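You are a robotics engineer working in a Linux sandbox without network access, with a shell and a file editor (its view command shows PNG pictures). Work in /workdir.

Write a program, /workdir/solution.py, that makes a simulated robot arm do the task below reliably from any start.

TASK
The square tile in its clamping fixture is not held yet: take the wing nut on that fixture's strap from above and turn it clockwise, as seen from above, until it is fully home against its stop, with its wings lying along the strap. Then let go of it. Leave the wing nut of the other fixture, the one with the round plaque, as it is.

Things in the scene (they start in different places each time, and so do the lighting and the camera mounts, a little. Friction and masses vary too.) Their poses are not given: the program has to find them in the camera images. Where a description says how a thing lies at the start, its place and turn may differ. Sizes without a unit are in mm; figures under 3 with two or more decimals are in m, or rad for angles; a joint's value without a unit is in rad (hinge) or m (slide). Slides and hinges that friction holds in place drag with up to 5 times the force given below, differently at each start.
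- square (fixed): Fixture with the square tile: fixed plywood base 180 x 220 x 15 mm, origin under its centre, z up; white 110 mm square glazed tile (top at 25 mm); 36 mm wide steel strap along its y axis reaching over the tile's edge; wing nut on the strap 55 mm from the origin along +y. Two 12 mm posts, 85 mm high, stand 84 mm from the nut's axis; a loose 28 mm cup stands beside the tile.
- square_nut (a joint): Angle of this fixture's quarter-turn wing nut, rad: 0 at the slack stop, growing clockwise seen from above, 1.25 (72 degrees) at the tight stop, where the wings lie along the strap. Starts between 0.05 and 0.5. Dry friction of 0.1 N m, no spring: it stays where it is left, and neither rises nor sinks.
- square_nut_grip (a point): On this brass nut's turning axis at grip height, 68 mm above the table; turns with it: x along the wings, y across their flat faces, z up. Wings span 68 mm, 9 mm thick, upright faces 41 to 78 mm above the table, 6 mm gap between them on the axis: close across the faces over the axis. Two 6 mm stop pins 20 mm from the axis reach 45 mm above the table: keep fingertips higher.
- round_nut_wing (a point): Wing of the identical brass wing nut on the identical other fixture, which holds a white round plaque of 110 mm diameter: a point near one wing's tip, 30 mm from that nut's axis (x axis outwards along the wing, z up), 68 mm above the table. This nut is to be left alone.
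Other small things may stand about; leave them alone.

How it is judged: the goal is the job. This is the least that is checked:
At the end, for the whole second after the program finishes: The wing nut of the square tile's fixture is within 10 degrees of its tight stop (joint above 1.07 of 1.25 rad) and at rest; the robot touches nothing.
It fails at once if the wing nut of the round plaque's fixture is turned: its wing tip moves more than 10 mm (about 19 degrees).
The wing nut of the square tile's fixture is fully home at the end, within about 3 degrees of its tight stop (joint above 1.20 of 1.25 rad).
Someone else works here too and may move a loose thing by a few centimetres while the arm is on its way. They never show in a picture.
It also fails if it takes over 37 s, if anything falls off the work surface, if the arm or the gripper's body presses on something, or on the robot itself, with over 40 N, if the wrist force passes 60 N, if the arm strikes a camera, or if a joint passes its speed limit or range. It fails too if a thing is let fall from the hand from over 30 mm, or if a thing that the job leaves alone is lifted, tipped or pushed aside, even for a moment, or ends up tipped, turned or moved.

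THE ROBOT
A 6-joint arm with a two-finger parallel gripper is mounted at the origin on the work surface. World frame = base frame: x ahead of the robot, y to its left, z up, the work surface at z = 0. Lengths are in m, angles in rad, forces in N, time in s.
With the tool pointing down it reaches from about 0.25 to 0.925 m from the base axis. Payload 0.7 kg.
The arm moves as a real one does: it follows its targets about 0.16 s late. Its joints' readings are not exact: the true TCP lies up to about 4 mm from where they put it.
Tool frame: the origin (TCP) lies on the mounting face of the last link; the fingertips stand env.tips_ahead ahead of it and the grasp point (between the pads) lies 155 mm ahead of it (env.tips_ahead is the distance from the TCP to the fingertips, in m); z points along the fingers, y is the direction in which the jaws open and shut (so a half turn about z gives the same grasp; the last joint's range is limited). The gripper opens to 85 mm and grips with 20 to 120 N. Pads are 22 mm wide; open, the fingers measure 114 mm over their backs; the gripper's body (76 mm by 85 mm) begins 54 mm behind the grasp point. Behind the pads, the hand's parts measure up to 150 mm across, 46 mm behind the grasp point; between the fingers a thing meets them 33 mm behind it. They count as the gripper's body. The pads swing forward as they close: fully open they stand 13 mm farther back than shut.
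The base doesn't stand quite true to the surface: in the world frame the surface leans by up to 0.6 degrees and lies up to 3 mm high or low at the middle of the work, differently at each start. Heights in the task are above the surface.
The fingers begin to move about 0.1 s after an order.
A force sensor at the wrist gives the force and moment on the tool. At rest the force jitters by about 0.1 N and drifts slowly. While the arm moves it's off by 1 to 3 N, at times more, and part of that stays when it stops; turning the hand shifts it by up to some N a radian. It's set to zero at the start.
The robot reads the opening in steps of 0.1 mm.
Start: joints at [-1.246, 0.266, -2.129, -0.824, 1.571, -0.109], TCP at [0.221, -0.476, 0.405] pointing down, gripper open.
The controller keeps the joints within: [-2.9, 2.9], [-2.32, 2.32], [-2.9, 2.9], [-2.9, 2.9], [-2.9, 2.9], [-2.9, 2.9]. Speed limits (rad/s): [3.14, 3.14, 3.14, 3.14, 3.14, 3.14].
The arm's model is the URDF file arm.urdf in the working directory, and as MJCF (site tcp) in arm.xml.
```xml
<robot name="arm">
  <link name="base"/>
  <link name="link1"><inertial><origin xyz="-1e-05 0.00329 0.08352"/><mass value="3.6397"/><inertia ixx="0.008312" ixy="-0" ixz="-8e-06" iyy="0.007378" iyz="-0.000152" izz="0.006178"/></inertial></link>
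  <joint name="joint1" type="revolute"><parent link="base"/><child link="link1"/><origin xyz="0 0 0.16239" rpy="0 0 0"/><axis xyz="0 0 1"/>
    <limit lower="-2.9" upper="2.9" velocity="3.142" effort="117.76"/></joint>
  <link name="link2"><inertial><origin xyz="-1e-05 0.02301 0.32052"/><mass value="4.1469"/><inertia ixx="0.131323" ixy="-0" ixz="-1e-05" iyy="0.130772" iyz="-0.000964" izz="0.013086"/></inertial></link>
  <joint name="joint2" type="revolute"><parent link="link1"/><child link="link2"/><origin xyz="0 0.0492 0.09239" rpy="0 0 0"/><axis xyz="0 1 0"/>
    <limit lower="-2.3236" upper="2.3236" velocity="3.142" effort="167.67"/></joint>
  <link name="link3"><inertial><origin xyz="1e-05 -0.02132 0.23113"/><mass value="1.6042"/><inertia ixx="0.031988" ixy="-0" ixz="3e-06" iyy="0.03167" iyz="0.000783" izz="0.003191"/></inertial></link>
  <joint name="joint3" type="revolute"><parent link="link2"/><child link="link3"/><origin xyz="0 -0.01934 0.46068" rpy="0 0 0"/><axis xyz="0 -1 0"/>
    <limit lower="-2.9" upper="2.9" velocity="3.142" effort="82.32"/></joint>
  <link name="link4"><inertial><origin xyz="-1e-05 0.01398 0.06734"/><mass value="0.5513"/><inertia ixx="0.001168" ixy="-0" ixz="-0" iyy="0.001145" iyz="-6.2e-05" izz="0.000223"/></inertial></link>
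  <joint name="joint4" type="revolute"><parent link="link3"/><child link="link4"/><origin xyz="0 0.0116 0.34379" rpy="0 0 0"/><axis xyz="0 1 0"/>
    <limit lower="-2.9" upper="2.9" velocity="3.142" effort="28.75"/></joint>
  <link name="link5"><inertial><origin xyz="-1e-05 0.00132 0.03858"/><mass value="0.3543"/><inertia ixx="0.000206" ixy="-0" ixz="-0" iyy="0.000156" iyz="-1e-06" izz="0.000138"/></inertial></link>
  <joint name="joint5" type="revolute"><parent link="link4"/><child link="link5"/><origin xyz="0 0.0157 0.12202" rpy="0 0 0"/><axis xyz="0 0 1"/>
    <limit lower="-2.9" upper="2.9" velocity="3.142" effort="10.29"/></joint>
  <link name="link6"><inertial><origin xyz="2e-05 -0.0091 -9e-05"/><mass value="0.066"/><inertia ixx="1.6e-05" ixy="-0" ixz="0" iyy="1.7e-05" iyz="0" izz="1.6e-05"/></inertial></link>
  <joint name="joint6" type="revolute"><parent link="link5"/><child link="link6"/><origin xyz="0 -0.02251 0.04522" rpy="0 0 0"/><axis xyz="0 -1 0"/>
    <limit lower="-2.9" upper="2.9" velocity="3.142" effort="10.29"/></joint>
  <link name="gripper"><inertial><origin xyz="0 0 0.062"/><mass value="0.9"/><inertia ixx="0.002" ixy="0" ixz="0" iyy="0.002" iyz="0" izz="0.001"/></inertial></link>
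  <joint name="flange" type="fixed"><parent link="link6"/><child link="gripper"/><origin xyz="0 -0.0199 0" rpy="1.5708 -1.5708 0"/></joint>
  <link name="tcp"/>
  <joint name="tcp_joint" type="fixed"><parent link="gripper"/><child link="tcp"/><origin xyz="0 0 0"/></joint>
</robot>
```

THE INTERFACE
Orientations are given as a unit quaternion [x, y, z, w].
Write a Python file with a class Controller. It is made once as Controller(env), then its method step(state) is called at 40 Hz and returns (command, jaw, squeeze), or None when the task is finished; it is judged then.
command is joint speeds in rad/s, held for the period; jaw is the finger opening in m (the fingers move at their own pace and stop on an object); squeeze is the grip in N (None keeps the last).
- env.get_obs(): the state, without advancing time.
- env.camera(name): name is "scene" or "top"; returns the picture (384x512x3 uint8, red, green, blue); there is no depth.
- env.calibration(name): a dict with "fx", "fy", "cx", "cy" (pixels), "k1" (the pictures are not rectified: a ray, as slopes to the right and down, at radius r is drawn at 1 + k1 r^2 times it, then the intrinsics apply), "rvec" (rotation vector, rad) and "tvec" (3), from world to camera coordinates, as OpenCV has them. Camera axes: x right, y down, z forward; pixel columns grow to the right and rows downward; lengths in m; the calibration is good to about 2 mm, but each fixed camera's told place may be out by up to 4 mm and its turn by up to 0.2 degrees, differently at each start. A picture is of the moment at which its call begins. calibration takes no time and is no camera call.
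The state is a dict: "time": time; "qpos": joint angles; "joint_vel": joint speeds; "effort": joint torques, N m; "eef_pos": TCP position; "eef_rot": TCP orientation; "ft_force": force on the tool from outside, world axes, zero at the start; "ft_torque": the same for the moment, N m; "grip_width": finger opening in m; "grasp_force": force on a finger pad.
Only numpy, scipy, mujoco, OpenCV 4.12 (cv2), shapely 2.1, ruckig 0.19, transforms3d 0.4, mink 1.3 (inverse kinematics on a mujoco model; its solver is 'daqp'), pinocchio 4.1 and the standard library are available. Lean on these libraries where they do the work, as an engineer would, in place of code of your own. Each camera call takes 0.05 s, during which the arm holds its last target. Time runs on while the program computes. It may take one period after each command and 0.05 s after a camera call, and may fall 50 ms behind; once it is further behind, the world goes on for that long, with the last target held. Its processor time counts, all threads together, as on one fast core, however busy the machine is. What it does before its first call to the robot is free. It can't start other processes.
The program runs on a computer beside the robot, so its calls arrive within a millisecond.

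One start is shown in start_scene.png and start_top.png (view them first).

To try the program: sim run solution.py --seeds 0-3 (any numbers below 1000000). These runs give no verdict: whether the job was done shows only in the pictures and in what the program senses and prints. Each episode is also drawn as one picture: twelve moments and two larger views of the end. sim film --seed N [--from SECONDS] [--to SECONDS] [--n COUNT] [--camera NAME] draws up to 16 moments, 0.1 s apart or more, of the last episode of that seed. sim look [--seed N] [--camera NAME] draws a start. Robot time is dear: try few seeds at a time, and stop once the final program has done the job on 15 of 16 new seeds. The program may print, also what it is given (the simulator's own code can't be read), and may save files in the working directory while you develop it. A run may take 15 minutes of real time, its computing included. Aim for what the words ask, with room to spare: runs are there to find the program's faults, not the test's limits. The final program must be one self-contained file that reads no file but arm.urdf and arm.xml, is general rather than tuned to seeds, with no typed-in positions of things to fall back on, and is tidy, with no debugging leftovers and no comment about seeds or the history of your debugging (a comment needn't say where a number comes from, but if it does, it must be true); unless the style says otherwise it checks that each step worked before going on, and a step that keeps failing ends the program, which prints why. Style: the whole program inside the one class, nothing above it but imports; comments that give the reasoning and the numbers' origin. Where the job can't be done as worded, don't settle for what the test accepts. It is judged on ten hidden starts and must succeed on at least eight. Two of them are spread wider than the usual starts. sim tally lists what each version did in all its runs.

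View /workdir/start_scene.png

View /workdir/start_top.png

```bash
cd /workdir; ls -la; cat arm.xml; sim --help; nproc
```

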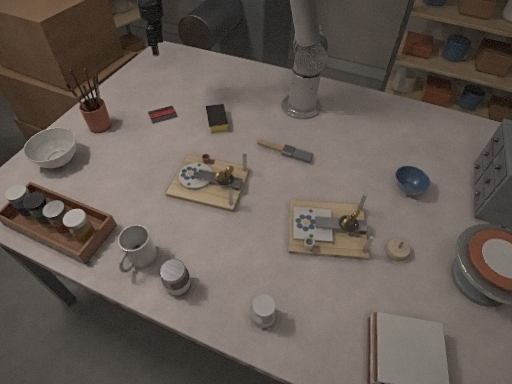

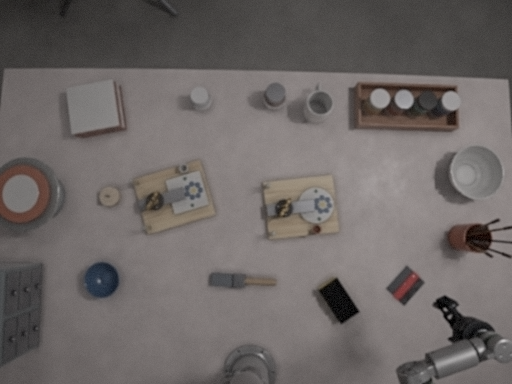

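```text
total 532
drwxr-xr-x  3 agent agent   4096 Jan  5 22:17 .
drwxr-xr-x 23 root  root    4096 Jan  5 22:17 ..
-rw-r--r--  1 agent agent   3024 Jan  1  1970 arm.urdf
-rw-r--r--  1 agent agent   2065 Jan  1  1970 arm.xml
drwxr-xr-x  2 agent agent   4096 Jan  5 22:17 pics
-rw-r--r--  1 agent agent 274506 Jan  1  1970 start_scene.png
-rw-r--r--  1 agent agent 245072 Jan  1  1970 start_top.png
<mujoco model="arm">
  <compiler angle="radian" eulerseq="XYZ"/>
  <worldbody>
    <body name="link1" pos="0 0 0.16239" euler="0 0 0">
      <joint name="joint1" axis="0 0 1" range="-2.9 2.9" armature="2.61"/>
      <inertial pos="-1e-05 0.00329 0.08352" mass="3.6397" fullinertia="0.008312 0.007378 0.006178 -0 -8e-06 -0.000152"/>
      <body name="link2" pos="0 0.0492 0.09239" euler="0 0 0">
        <joint name="joint2" axis="0 1 0" range="-2.3236 2.3236" armature="4.22"/>
        <inertial pos="-1e-05 0.02301 0.32052" mass="4.1469" fullinertia="0.131323 0.130772 0.013086 -0 -1e-05 -0.000964"/>
        <body name="link3" pos="0 -0.01934 0.46068" euler="0 0 0">
          <joint name="joint3" axis="0 -1 0" range="-2.9 2.9" armature="0.944"/>
          <inertial pos="1e-05 -0.02132 0.23113" mass="1.6042" fullinertia="0.031988 0.03167 0.003191 -0 3e-06 0.000783"/>
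          <body name="link4" pos="0 0.0116 0.34379" euler="0 0 0">
            <joint name="joint4" axis="0 1 0" range="-2.9 2.9" armature="0.153"/>
            <inertial pos="-1e-05 0.01398 0.06734" mass="0.5513" fullinertia="0.001168 0.001145 0.000223 -0 -0 -6.2e-05"/>
            <body name="link5" pos="0 0.0157 0.12202" euler="0 0 0">
              <joint name="joint5" axis="0 0 1" range="-2.9 2.9" armature="0.0351"/>
              <inertial pos="-1e-05 0.00132 0.03858" mass="0.3543" fullinertia="0.000206 0.000156 0.000138 -0 -0 -1e-06"/>
              <body name="link6" pos="0 -0.02251 0.04522" euler="0 0 0">
                <joint name="joint6" axis="0 -1 0" range="-2.9 2.9" armature="0.0277"/>
                <inertial pos="2e-05 -0.0091 -9e-05" mass="0.066" fullinertia="1.6e-05 1.7e-05 1.6e-05 -0 0 0"/>
                <body name="gripper" pos="0 -0.0199 0" euler="1.5708 -1.5708 0">
                  <inertial pos="0 0 0.062" mass="0.9" diaginertia="0.002 0.002 0.001"/>
                  <site name="tcp" pos="0 0 0"/>
                </body>
              </body>
            </body>
          </body>
        </body>
      </body>
    </body>
  </worldbody>
</mujoco>usage: sim [-h] {run,look,film,tally} ...

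positional arguments:
  {run,look,film,tally}

options:
  -h, --help            show this help message and exit
4
```

```bash
cd /workdir; for c in run look film tally; do sim $c --help; done; python3 -c "
import cv2
a=cv2.imread('start_top.png');b=cv2.imread('start_scene.png')
cv2.imwrite('/tmp/a.png',cv2.resize(a[140:260,110:360],None,fx=6,fy=6,interpolation=cv2.INTER_CUBIC))
cv2.imwrite('/tmp/b.png',cv2.resize(b[135:275,150:400],None,fx=6,fy=6,interpolation=cv2.INTER_CUBIC))
"; pip list 2>/dev/null
```

View /tmp/a.png

View /tmp/b.png

```text
usage: sim run [-h] [--seeds SEEDS] [--film] program

positional arguments:
  program

options:
  -h, --help     show this help message and exit
  --seeds SEEDS
  --film
usage: sim look [-h] [--seed SEED] [--camera CAMERA]

options:
  -h, --help       show this help message and exit
  --seed SEED
  --camera CAMERA
usage: sim film [-h] [--seed SEED] [--from START] [--to STOP] [--n N]
                [--camera CAMERA]

options:
  -h, --help       show this help message and exit
  --seed SEED
  --from START
  --to STOP
  --n N
  --camera CAMERA
usage: sim tally [-h] [program]

positional arguments:
  program

options:
  -h, --help  show this help message and exit
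```

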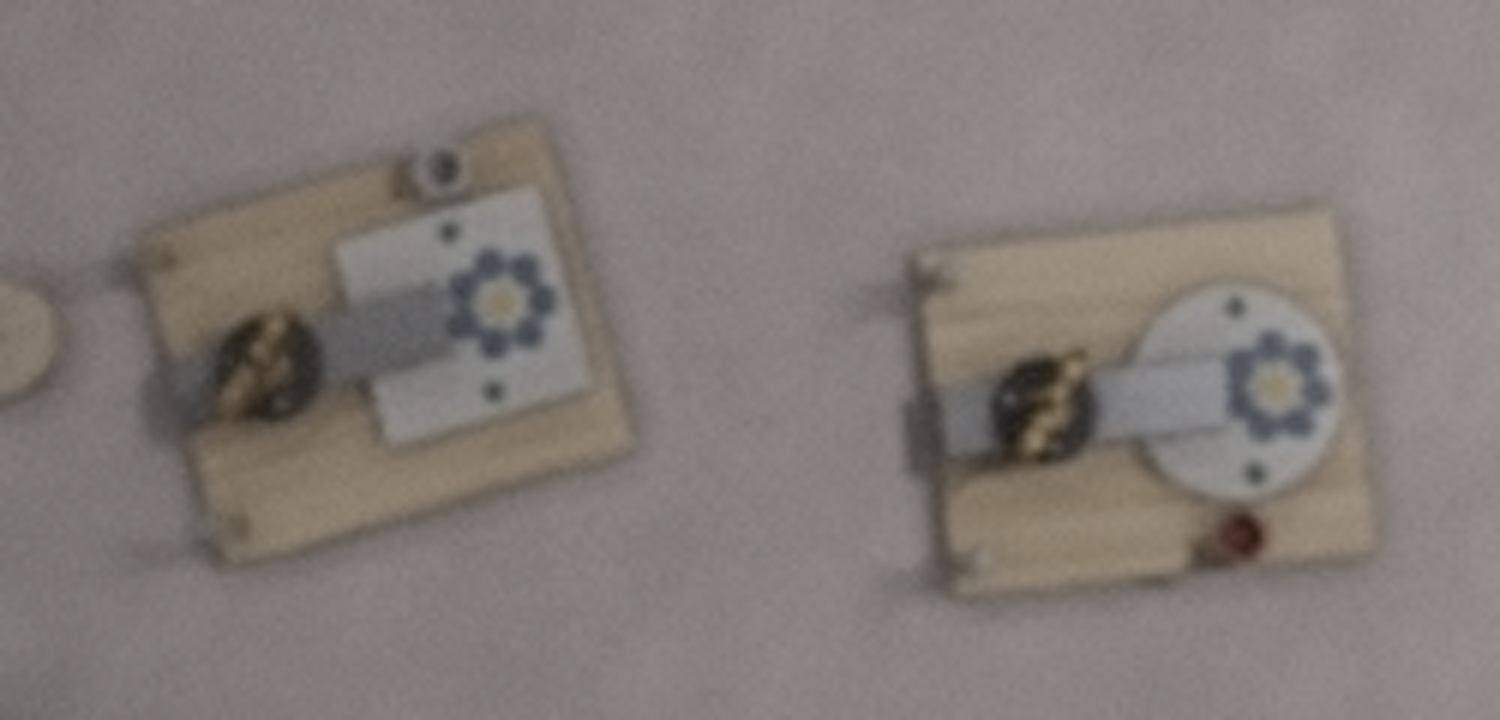

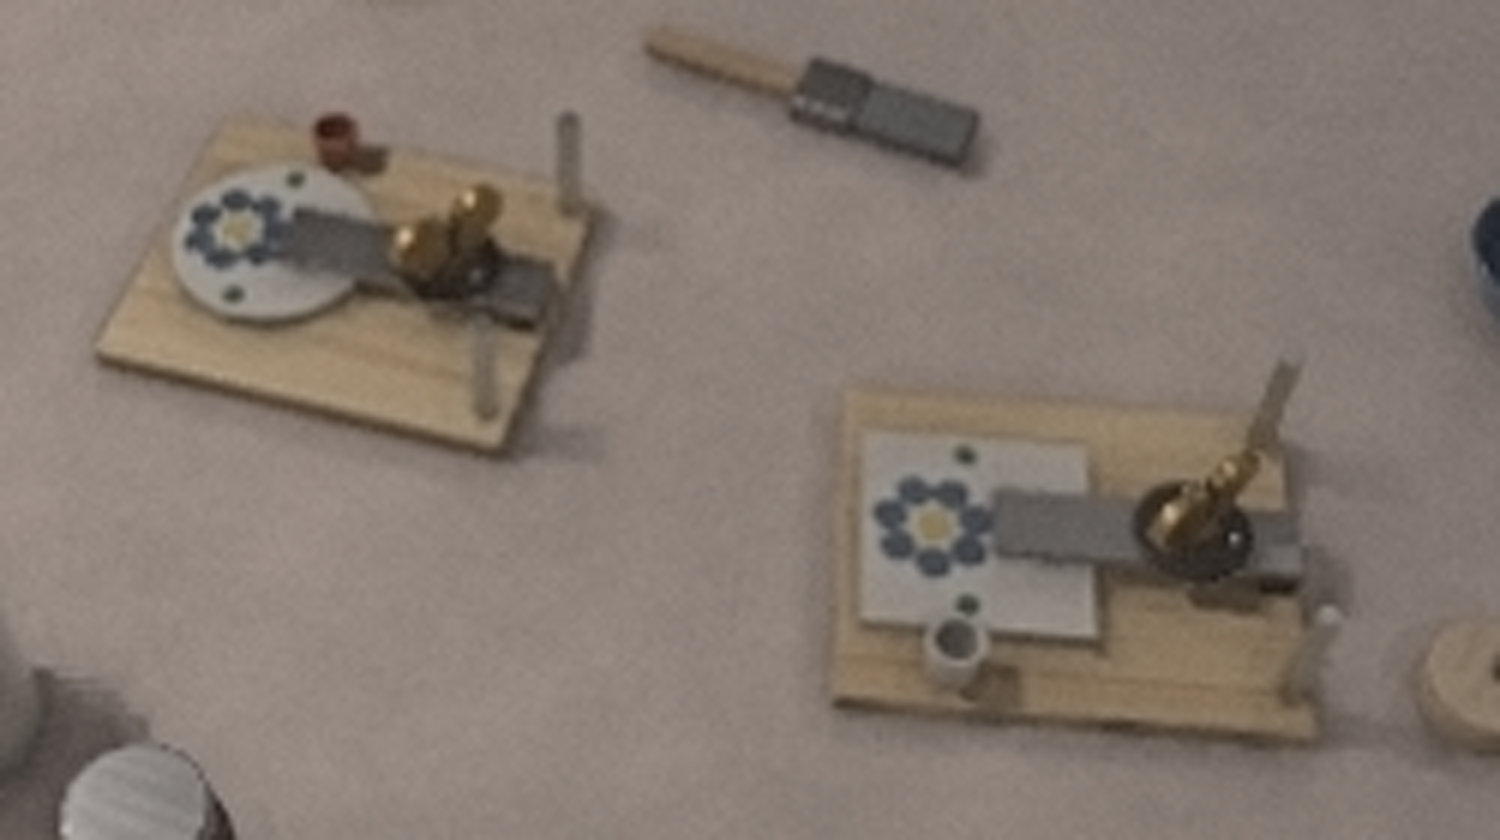

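```bash
cd /workdir; mkdir -p data; cat > cap.py <<'E'
import numpy as np, pickle, time
class Controller:
    def __init__(s, env):
        s.env=env
    def step(s, st):
        e=s.env
        d={n:dict(cal=e.calibration(n), im=[e.camera(n) for _ in range(4)]) for n in ("top","scene")}
        d['st']=st
        k=int(abs(d['top']['cal']['tvec'][0])*1e8)%100000
        pickle.dump(d,open(f'data/c{k:05d}.pkl','wb'))
        print(k,e.tips_ahead, d['top']['cal'], d['scene']['cal'], st)
        return None
E
time sim run cap.py --seeds 0-7; ls data pics
```

```text
seed 0: ran (1.7 s)
  peaks (forces smoothed over 0.04 s; joint_speed as a share of its limit): {'wrist_N': 0.02, 'joint_speed': 0.0}
  printed:
    78695 0.1734 {'fx': 383.85525696620465, 'fy': 383.85525696620465, 'cx': 250.19981777695972, 'cy': 190.50171330843636, 'k1': -0.0630560429164355, 'rvec': array([ 2.16821012, -2.18141882,  0.09267632]), 'tvec': array([0.00378696, 0.53913569, 1.16498058])} {'fx': 341.55249345330384, 'fy': 341.55249345330384, 'cx': 255.0972540309749, 'cy': 187.9094118489717, 'k1': -0.06383050876432377, 'rvec': array([ 1.42653313,  2.25939578, -0.77158629]), 'tvec': array([ 0.20759766, -0.33606967,  1.36217988])} {'time': 0.0, 'qpos': array([-1.24611485,  0.26619265, -2.12903983, -0.82312715,  1.57080224,
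           -0.10914178]), 'joint_vel': array([ 9.75607596e-04, -7.17586303e-04, -1.58866372e-03, -1.13246647e-03,
           -1.62935334e-03, -6.78137234e-05]), 'effort': array([-2.81034556e-02, -2.12946153e+01,  9.23353528e+00, -2.54721844e+00,
           -9.18305961e-03,  9.47648961e-03]), 'eef_pos': array([ 0.22062977, -0.47629729,  0.40420711]), 'eef_rot': array([ 8.42716545e-01, -5.38357128e-01, -5.08039349e-04, -4.12641029e-04]), 'ft_force': array([0., 0., 0.]), 'ft_torque': array([-6.13475600e-05, -8.63179768e-04,  5.22146419e-04]), 'grasp_force': 0.0, 'grip_width': 0.085428}
seed 1: ran (1.7 s)
  peaks (forces smoothed over 0.04 s; joint_speed as a share of its limit): {'wrist_N': 0.02, 'joint_speed': 0.0}
  printed:
    87957 0.1734 {'fx': 383.85525696620465, 'fy': 383.85525696620465, 'cx': 250.19981777695972, 'cy': 190.50171330843636, 'k1': -0.0630560429164355, 'rvec': array([ 2.15356927, -2.19755366,  0.09783232]), 'tvec': array([0.02387958, 0.53718924, 1.18537251])} {'fx': 341.55249345330384, 'fy': 341.55249345330384, 'cx': 255.0972540309749, 'cy': 187.9094118489717, 'k1': -0.06383050876432377, 'rvec': array([ 1.46669817,  2.20211413, -0.78034389]), 'tvec': array([ 0.17563995, -0.34413527,  1.3400568 ])} {'time': 0.0, 'qpos': array([-1.24610107,  0.26621268, -2.12906495, -0.8231487 ,  1.57080377,
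           -0.10909015]), 'joint_vel': array([-0.00016207,  0.00044099, -0.00193272,  0.00058753,  0.00210424,
            0.00155792]), 'effort': array([  0.15394757, -21.40947692,   9.21818821,  -2.53991782,
             0.02524766,   0.02217826]), 'eef_pos': array([ 0.22063527, -0.47629092,  0.4041902 ]), 'eef_rot': array([ 8.42706347e-01, -5.38373076e-01, -5.16769074e-04, -4.20618041e-04]), 'ft_force': array([0., 0., 0.]), 'ft_torque': array([0.01000474, 0.00666944, 0.0037699 ]), 'grasp_force': 0.0, 'grip_width': 0.085428}
seed 2: ran (1.7 s)
  peaks (forces smoothed over 0.04 s; joint_speed as a share of its limit): {'wrist_N': 0.02, 'joint_speed': 0.0}
  printed:
    44167 0.1734 {'fx': 383.85525696620465, 'fy': 383.85525696620465, 'cx': 250.19981777695972, 'cy': 190.50171330843636, 'k1': -0.0630560429164355, 'rvec': array([ 2.19926139, -2.16480712,  0.12353902]), 'tvec': array([-0.00744167,  0.54061086,  1.1849472 ])} {'fx': 341.55249345330384, 'fy': 341.55249345330384, 'cx': 255.0972540309749, 'cy': 187.9094118489717, 'k1': -0.06383050876432377, 'rvec': array([ 1.43703789,  2.25466881, -0.80201012]), 'tvec': array([ 0.22854308, -0.34533297,  1.36321967])} {'time': 0.0, 'qpos': array([-1.24606758,  0.26621245, -2.12905078, -0.82312851,  1.57078747,
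           -0.10907438]), 'joint_vel': array([-4.68541023e-04, -7.66514276e-04,  1.40122595e-03,  6.88678707e-05,
            9.57867525e-04, -1.04065182e-03]), 'effort': array([-6.71510883e-02, -1.65486879e+01,  1.14233293e+01, -2.54808475e+00,
           -9.13151584e-03, -1.71942715e-02]), 'eef_pos': array([ 0.22065162, -0.47628686,  0.40419262]), 'eef_rot': array([ 8.42711119e-01, -5.38365603e-01, -5.24146452e-04, -4.16072356e-04]), 'ft_force': array([0., 0., 0.]), 'ft_torque': array([-0.00015358,  0.00145347,  0.00109605]), 'grasp_force': 0.0, 'grip_width': 0.085428}
seed 3: ran (1.7 s)
  peaks (forces smoothed over 0.04 s; joint_speed as a share of its limit): {'wrist_N': 0.02, 'joint_speed': 0.0}
  printed:
    34487 0.1734 {'fx': 383.85525696620465, 'fy': 383.85525696620465, 'cx': 250.19981777695972, 'cy': 190.50171330843636, 'k1': -0.0630560429164355, 'rvec': array([ 2.20263845, -2.15260364,  0.06526001]), 'tvec': array([0.01634487, 0.5188684 , 1.19421268])} {'fx': 341.55249345330384, 'fy': 341.55249345330384, 'cx': 255.0972540309749, 'cy': 187.9094118489717, 'k1': -0.06383050876432377, 'rvec': array([ 1.45333702,  2.25129675, -0.78281439]), 'tvec': array([ 0.21949886, -0.35191809,  1.35557149])} {'time': 0.0, 'qpos': array([-1.24608354,  0.26621097, -2.12906908, -0.82313377,  1.57083754,
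           -0.10910045]), 'joint_vel': array([-9.18778477e-04,  7.41921068e-04,  9.22519130e-04,  1.31002676e-03,
           -1.16765079e-05, -9.01258130e-04]), 'effort': array([-1.71059328e-01, -2.15242657e+01,  1.13616350e+01, -2.51505891e+00,
           -3.44781562e-03, -3.46596674e-03]), 'eef_pos': array([ 0.2206443 , -0.47628459,  0.40418694]), 'eef_rot': array([ 8.42713827e-01, -5.38361356e-01, -5.12943540e-04, -4.39210316e-04]), 'ft_force': array([0., 0., 0.]), 'ft_torque': array([-0.00787618,  0.00123363,  0.00600421]), 'grasp_force': 0.0, 'grip_width': 0.085428}
seed 4: ran (1.7 s)
  peaks (forces smoothed over 0.04 s; joint_speed as a share of its limit): {'wrist_N': 0.02, 'joint_speed': 0.0}
  printed:
    20927 0.1734 {'fx': 383.85525696620465, 'fy': 383.85525696620465, 'cx': 250.19981777695972, 'cy': 190.50171330843636, 'k1': -0.0630560429164355, 'rvec': array([ 2.17978247, -2.15237567,  0.08896382]), 'tvec': array([0.01320928, 0.54300089, 1.18941668])} {'fx': 341.55249345330384, 'fy': 341.55249345330384, 'cx': 255.0972540309749, 'cy': 187.9094118489717, 'k1': -0.06383050876432377, 'rvec': array([ 1.45182847,  2.20695379, -0.81436983]), 'tvec': array([ 0.17493636, -0.32247565,  1.37997002])} {'time': 0.0, 'qpos': array([-1.24609533,  0.26621495, -2.12905459, -0.82311855,  1.57080858,
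           -0.1091018 ]), 'joint_vel': array([-6.92996992e-05,  4.05090751e-04, -7.54917600e-04, -3.46484625e-04,
           -3.09880143e-04,  3.05360849e-04]), 'effort': array([ 1.20349880e-01, -2.14997388e+01,  1.13640852e+01, -2.53263073e+00,
           -2.18860756e-02, -1.30614029e-02]), 'eef_pos': array([ 0.22063887, -0.47629158,  0.40418812]), 'eef_rot': array([ 8.42711021e-01, -5.38365746e-01, -5.23857612e-04, -4.29408293e-04]), 'ft_force': array([0., 0., 0.]), 'ft_torque': array([ 0.00139717, -0.00261318,  0.01222839]), 'grasp_force': 0.0, 'grip_width': 0.085428}
seed 5: ran (1.7 s)
  peaks (forces smoothed over 0.04 s; joint_speed as a share of its limit): {'wrist_N': 0.02, 'joint_speed': 0.0}
  printed:
    34937 0.1734 {'fx': 383.85525696620465, 'fy': 383.85525696620465, 'cx': 250.19981777695972, 'cy': 190.50171330843636, 'k1': -0.0630560429164355, 'rvec': array([ 2.1676728 , -2.19927662,  0.1009454 ]), 'tvec': array([0.01134937, 0.52760308, 1.17900237])} {'fx': 341.55249345330384, 'fy': 341.55249345330384, 'cx': 255.0972540309749, 'cy': 187.9094118489717, 'k1': -0.06383050876432377, 'rvec': array([ 1.40329229,  2.26720628, -0.76812731]), 'tvec': array([ 0.23018325, -0.33714867,  1.34928447])} {'time': 0.0, 'qpos': array([-1.24608544,  0.26618907, -2.12906292, -0.82316112,  1.57081611,
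           -0.10912619]), 'joint_vel': array([ 7.62474231e-04,  1.85370536e-03, -1.15807427e-03, -1.96779381e-04,
            6.85314595e-04,  2.58457878e-05]), 'effort': array([-5.60431048e-02, -2.13384511e+01,  1.14187073e+01, -2.52932940e+00,
           -3.55322605e-02,  1.09970475e-02]), 'eef_pos': array([ 0.22064244, -0.47628503,  0.4042054 ]), 'eef_rot': array([ 8.42720264e-01, -5.38351314e-01, -4.98075806e-04, -4.13500089e-04]), 'ft_force': array([0., 0., 0.]), 'ft_torque': array([-0.01176849, -0.00413911, -0.00100402]), 'grasp_force': 0.0, 'grip_width': 0.085428}
seed 6: ran (1.7 s)
  peaks (forces smoothed over 0.04 s; joint_speed as a share of its limit): {'wrist_N': 0.01, 'joint_speed': 0.0}
  printed:
    64202 0.1734 {'fx': 383.85525696620465, 'fy': 383.85525696620465, 'cx': 250.19981777695972, 'cy': 190.50171330843636, 'k1': -0.0630560429164355, 'rvec': array([ 2.20150966, -2.17538528,  0.06958797]), 'tvec': array([-0.00764202,  0.54227726,  1.1908303 ])} {'fx': 341.55249345330384, 'fy': 341.55249345330384, 'cx': 255.0972540309749, 'cy': 187.9094118489717, 'k1': -0.06383050876432377, 'rvec': array([ 1.45531996,  2.23047187, -0.77556528]), 'tvec': array([ 0.18809422, -0.34229543,  1.36053959])} {'time': 0.0, 'qpos': array([-1.24612084,  0.26619017, -2.1290614 , -0.82313977,  1.5707769 ,
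           -0.10907777]), 'joint_vel': array([-0.0009793 ,  0.00167915,  0.00026438, -0.00186412, -0.00082032,
            0.00054872]), 'effort': array([ 9.84808034e-02, -1.66120296e+01,  1.14009151e+01, -2.51461048e+00,
            2.25101324e-02,  1.06402873e-02]), 'eef_pos': array([ 0.22062391, -0.47629309,  0.40420187]), 'eef_rot': array([ 8.42697703e-01, -5.38386616e-01, -5.18521576e-04, -4.04788250e-04]), 'ft_force': array([0., 0., 0.]), 'ft_torque': array([ 0.0014556 , -0.00787566,  0.00543056]), 'grasp_force': 0.0, 'grip_width': 0.085428}
seed 7: ran (1.7 s)
  peaks (forces smoothed over 0.04 s; joint_speed as a share of its limit): {'wrist_N': 0.02, 'joint_speed': 0.0}
  printed:
    9215 0.1734 {'fx': 383.85525696620465, 'fy': 383.85525696620465, 'cx': 250.19981777695972, 'cy': 190.50171330843636, 'k1': -0.0630560429164355, 'rvec': array([ 2.18673251, -2.12669744,  0.08708965]), 'tvec': array([0.01009215, 0.53448067, 1.16298469])} {'fx': 341.55249345330384, 'fy': 341.55249345330384, 'cx': 255.0972540309749, 'cy': 187.9094118489717, 'k1': -0.06383050876432377, 'rvec': array([ 1.46068908,  2.24113284, -0.79077494]), 'tvec': array([ 0.2175173 , -0.34287656,  1.32482468])} {'time': 0.0, 'qpos': array([-1.24610615,  0.2662118 , -2.12906994, -0.82316837,  1.57081416,
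           -0.10911999]), 'joint_vel': array([-6.70730125e-04,  1.06727387e-04,  4.62032227e-05, -1.06127549e-04,
            1.17663173e-03, -1.07337553e-03]), 'effort': array([ -0.12548911, -21.3211829 ,   9.21799022,  -2.49384907,
            -0.02993023,  -0.0331746 ]), 'eef_pos': array([ 0.22063302, -0.47629117,  0.40419195]), 'eef_rot': array([ 8.42713015e-01, -5.38362647e-01, -5.07445120e-04, -4.19795481e-04]), 'ft_force': array([0., 0., 0.]), 'ft_torque': array([ 0.00928087, -0.00323492, -0.00856907]), 'grasp_force': 0.0, 'grip_width': 0.085428}
8 run
data:
c09215.pkl
c20927.pkl
c34487.pkl
c34937.pkl
c44167.pkl
c64202.pkl
c78695.pkl
c87957.pkl

pics:

real	0m16.309s
user	0m0.042s
sys	0m0.006s
```

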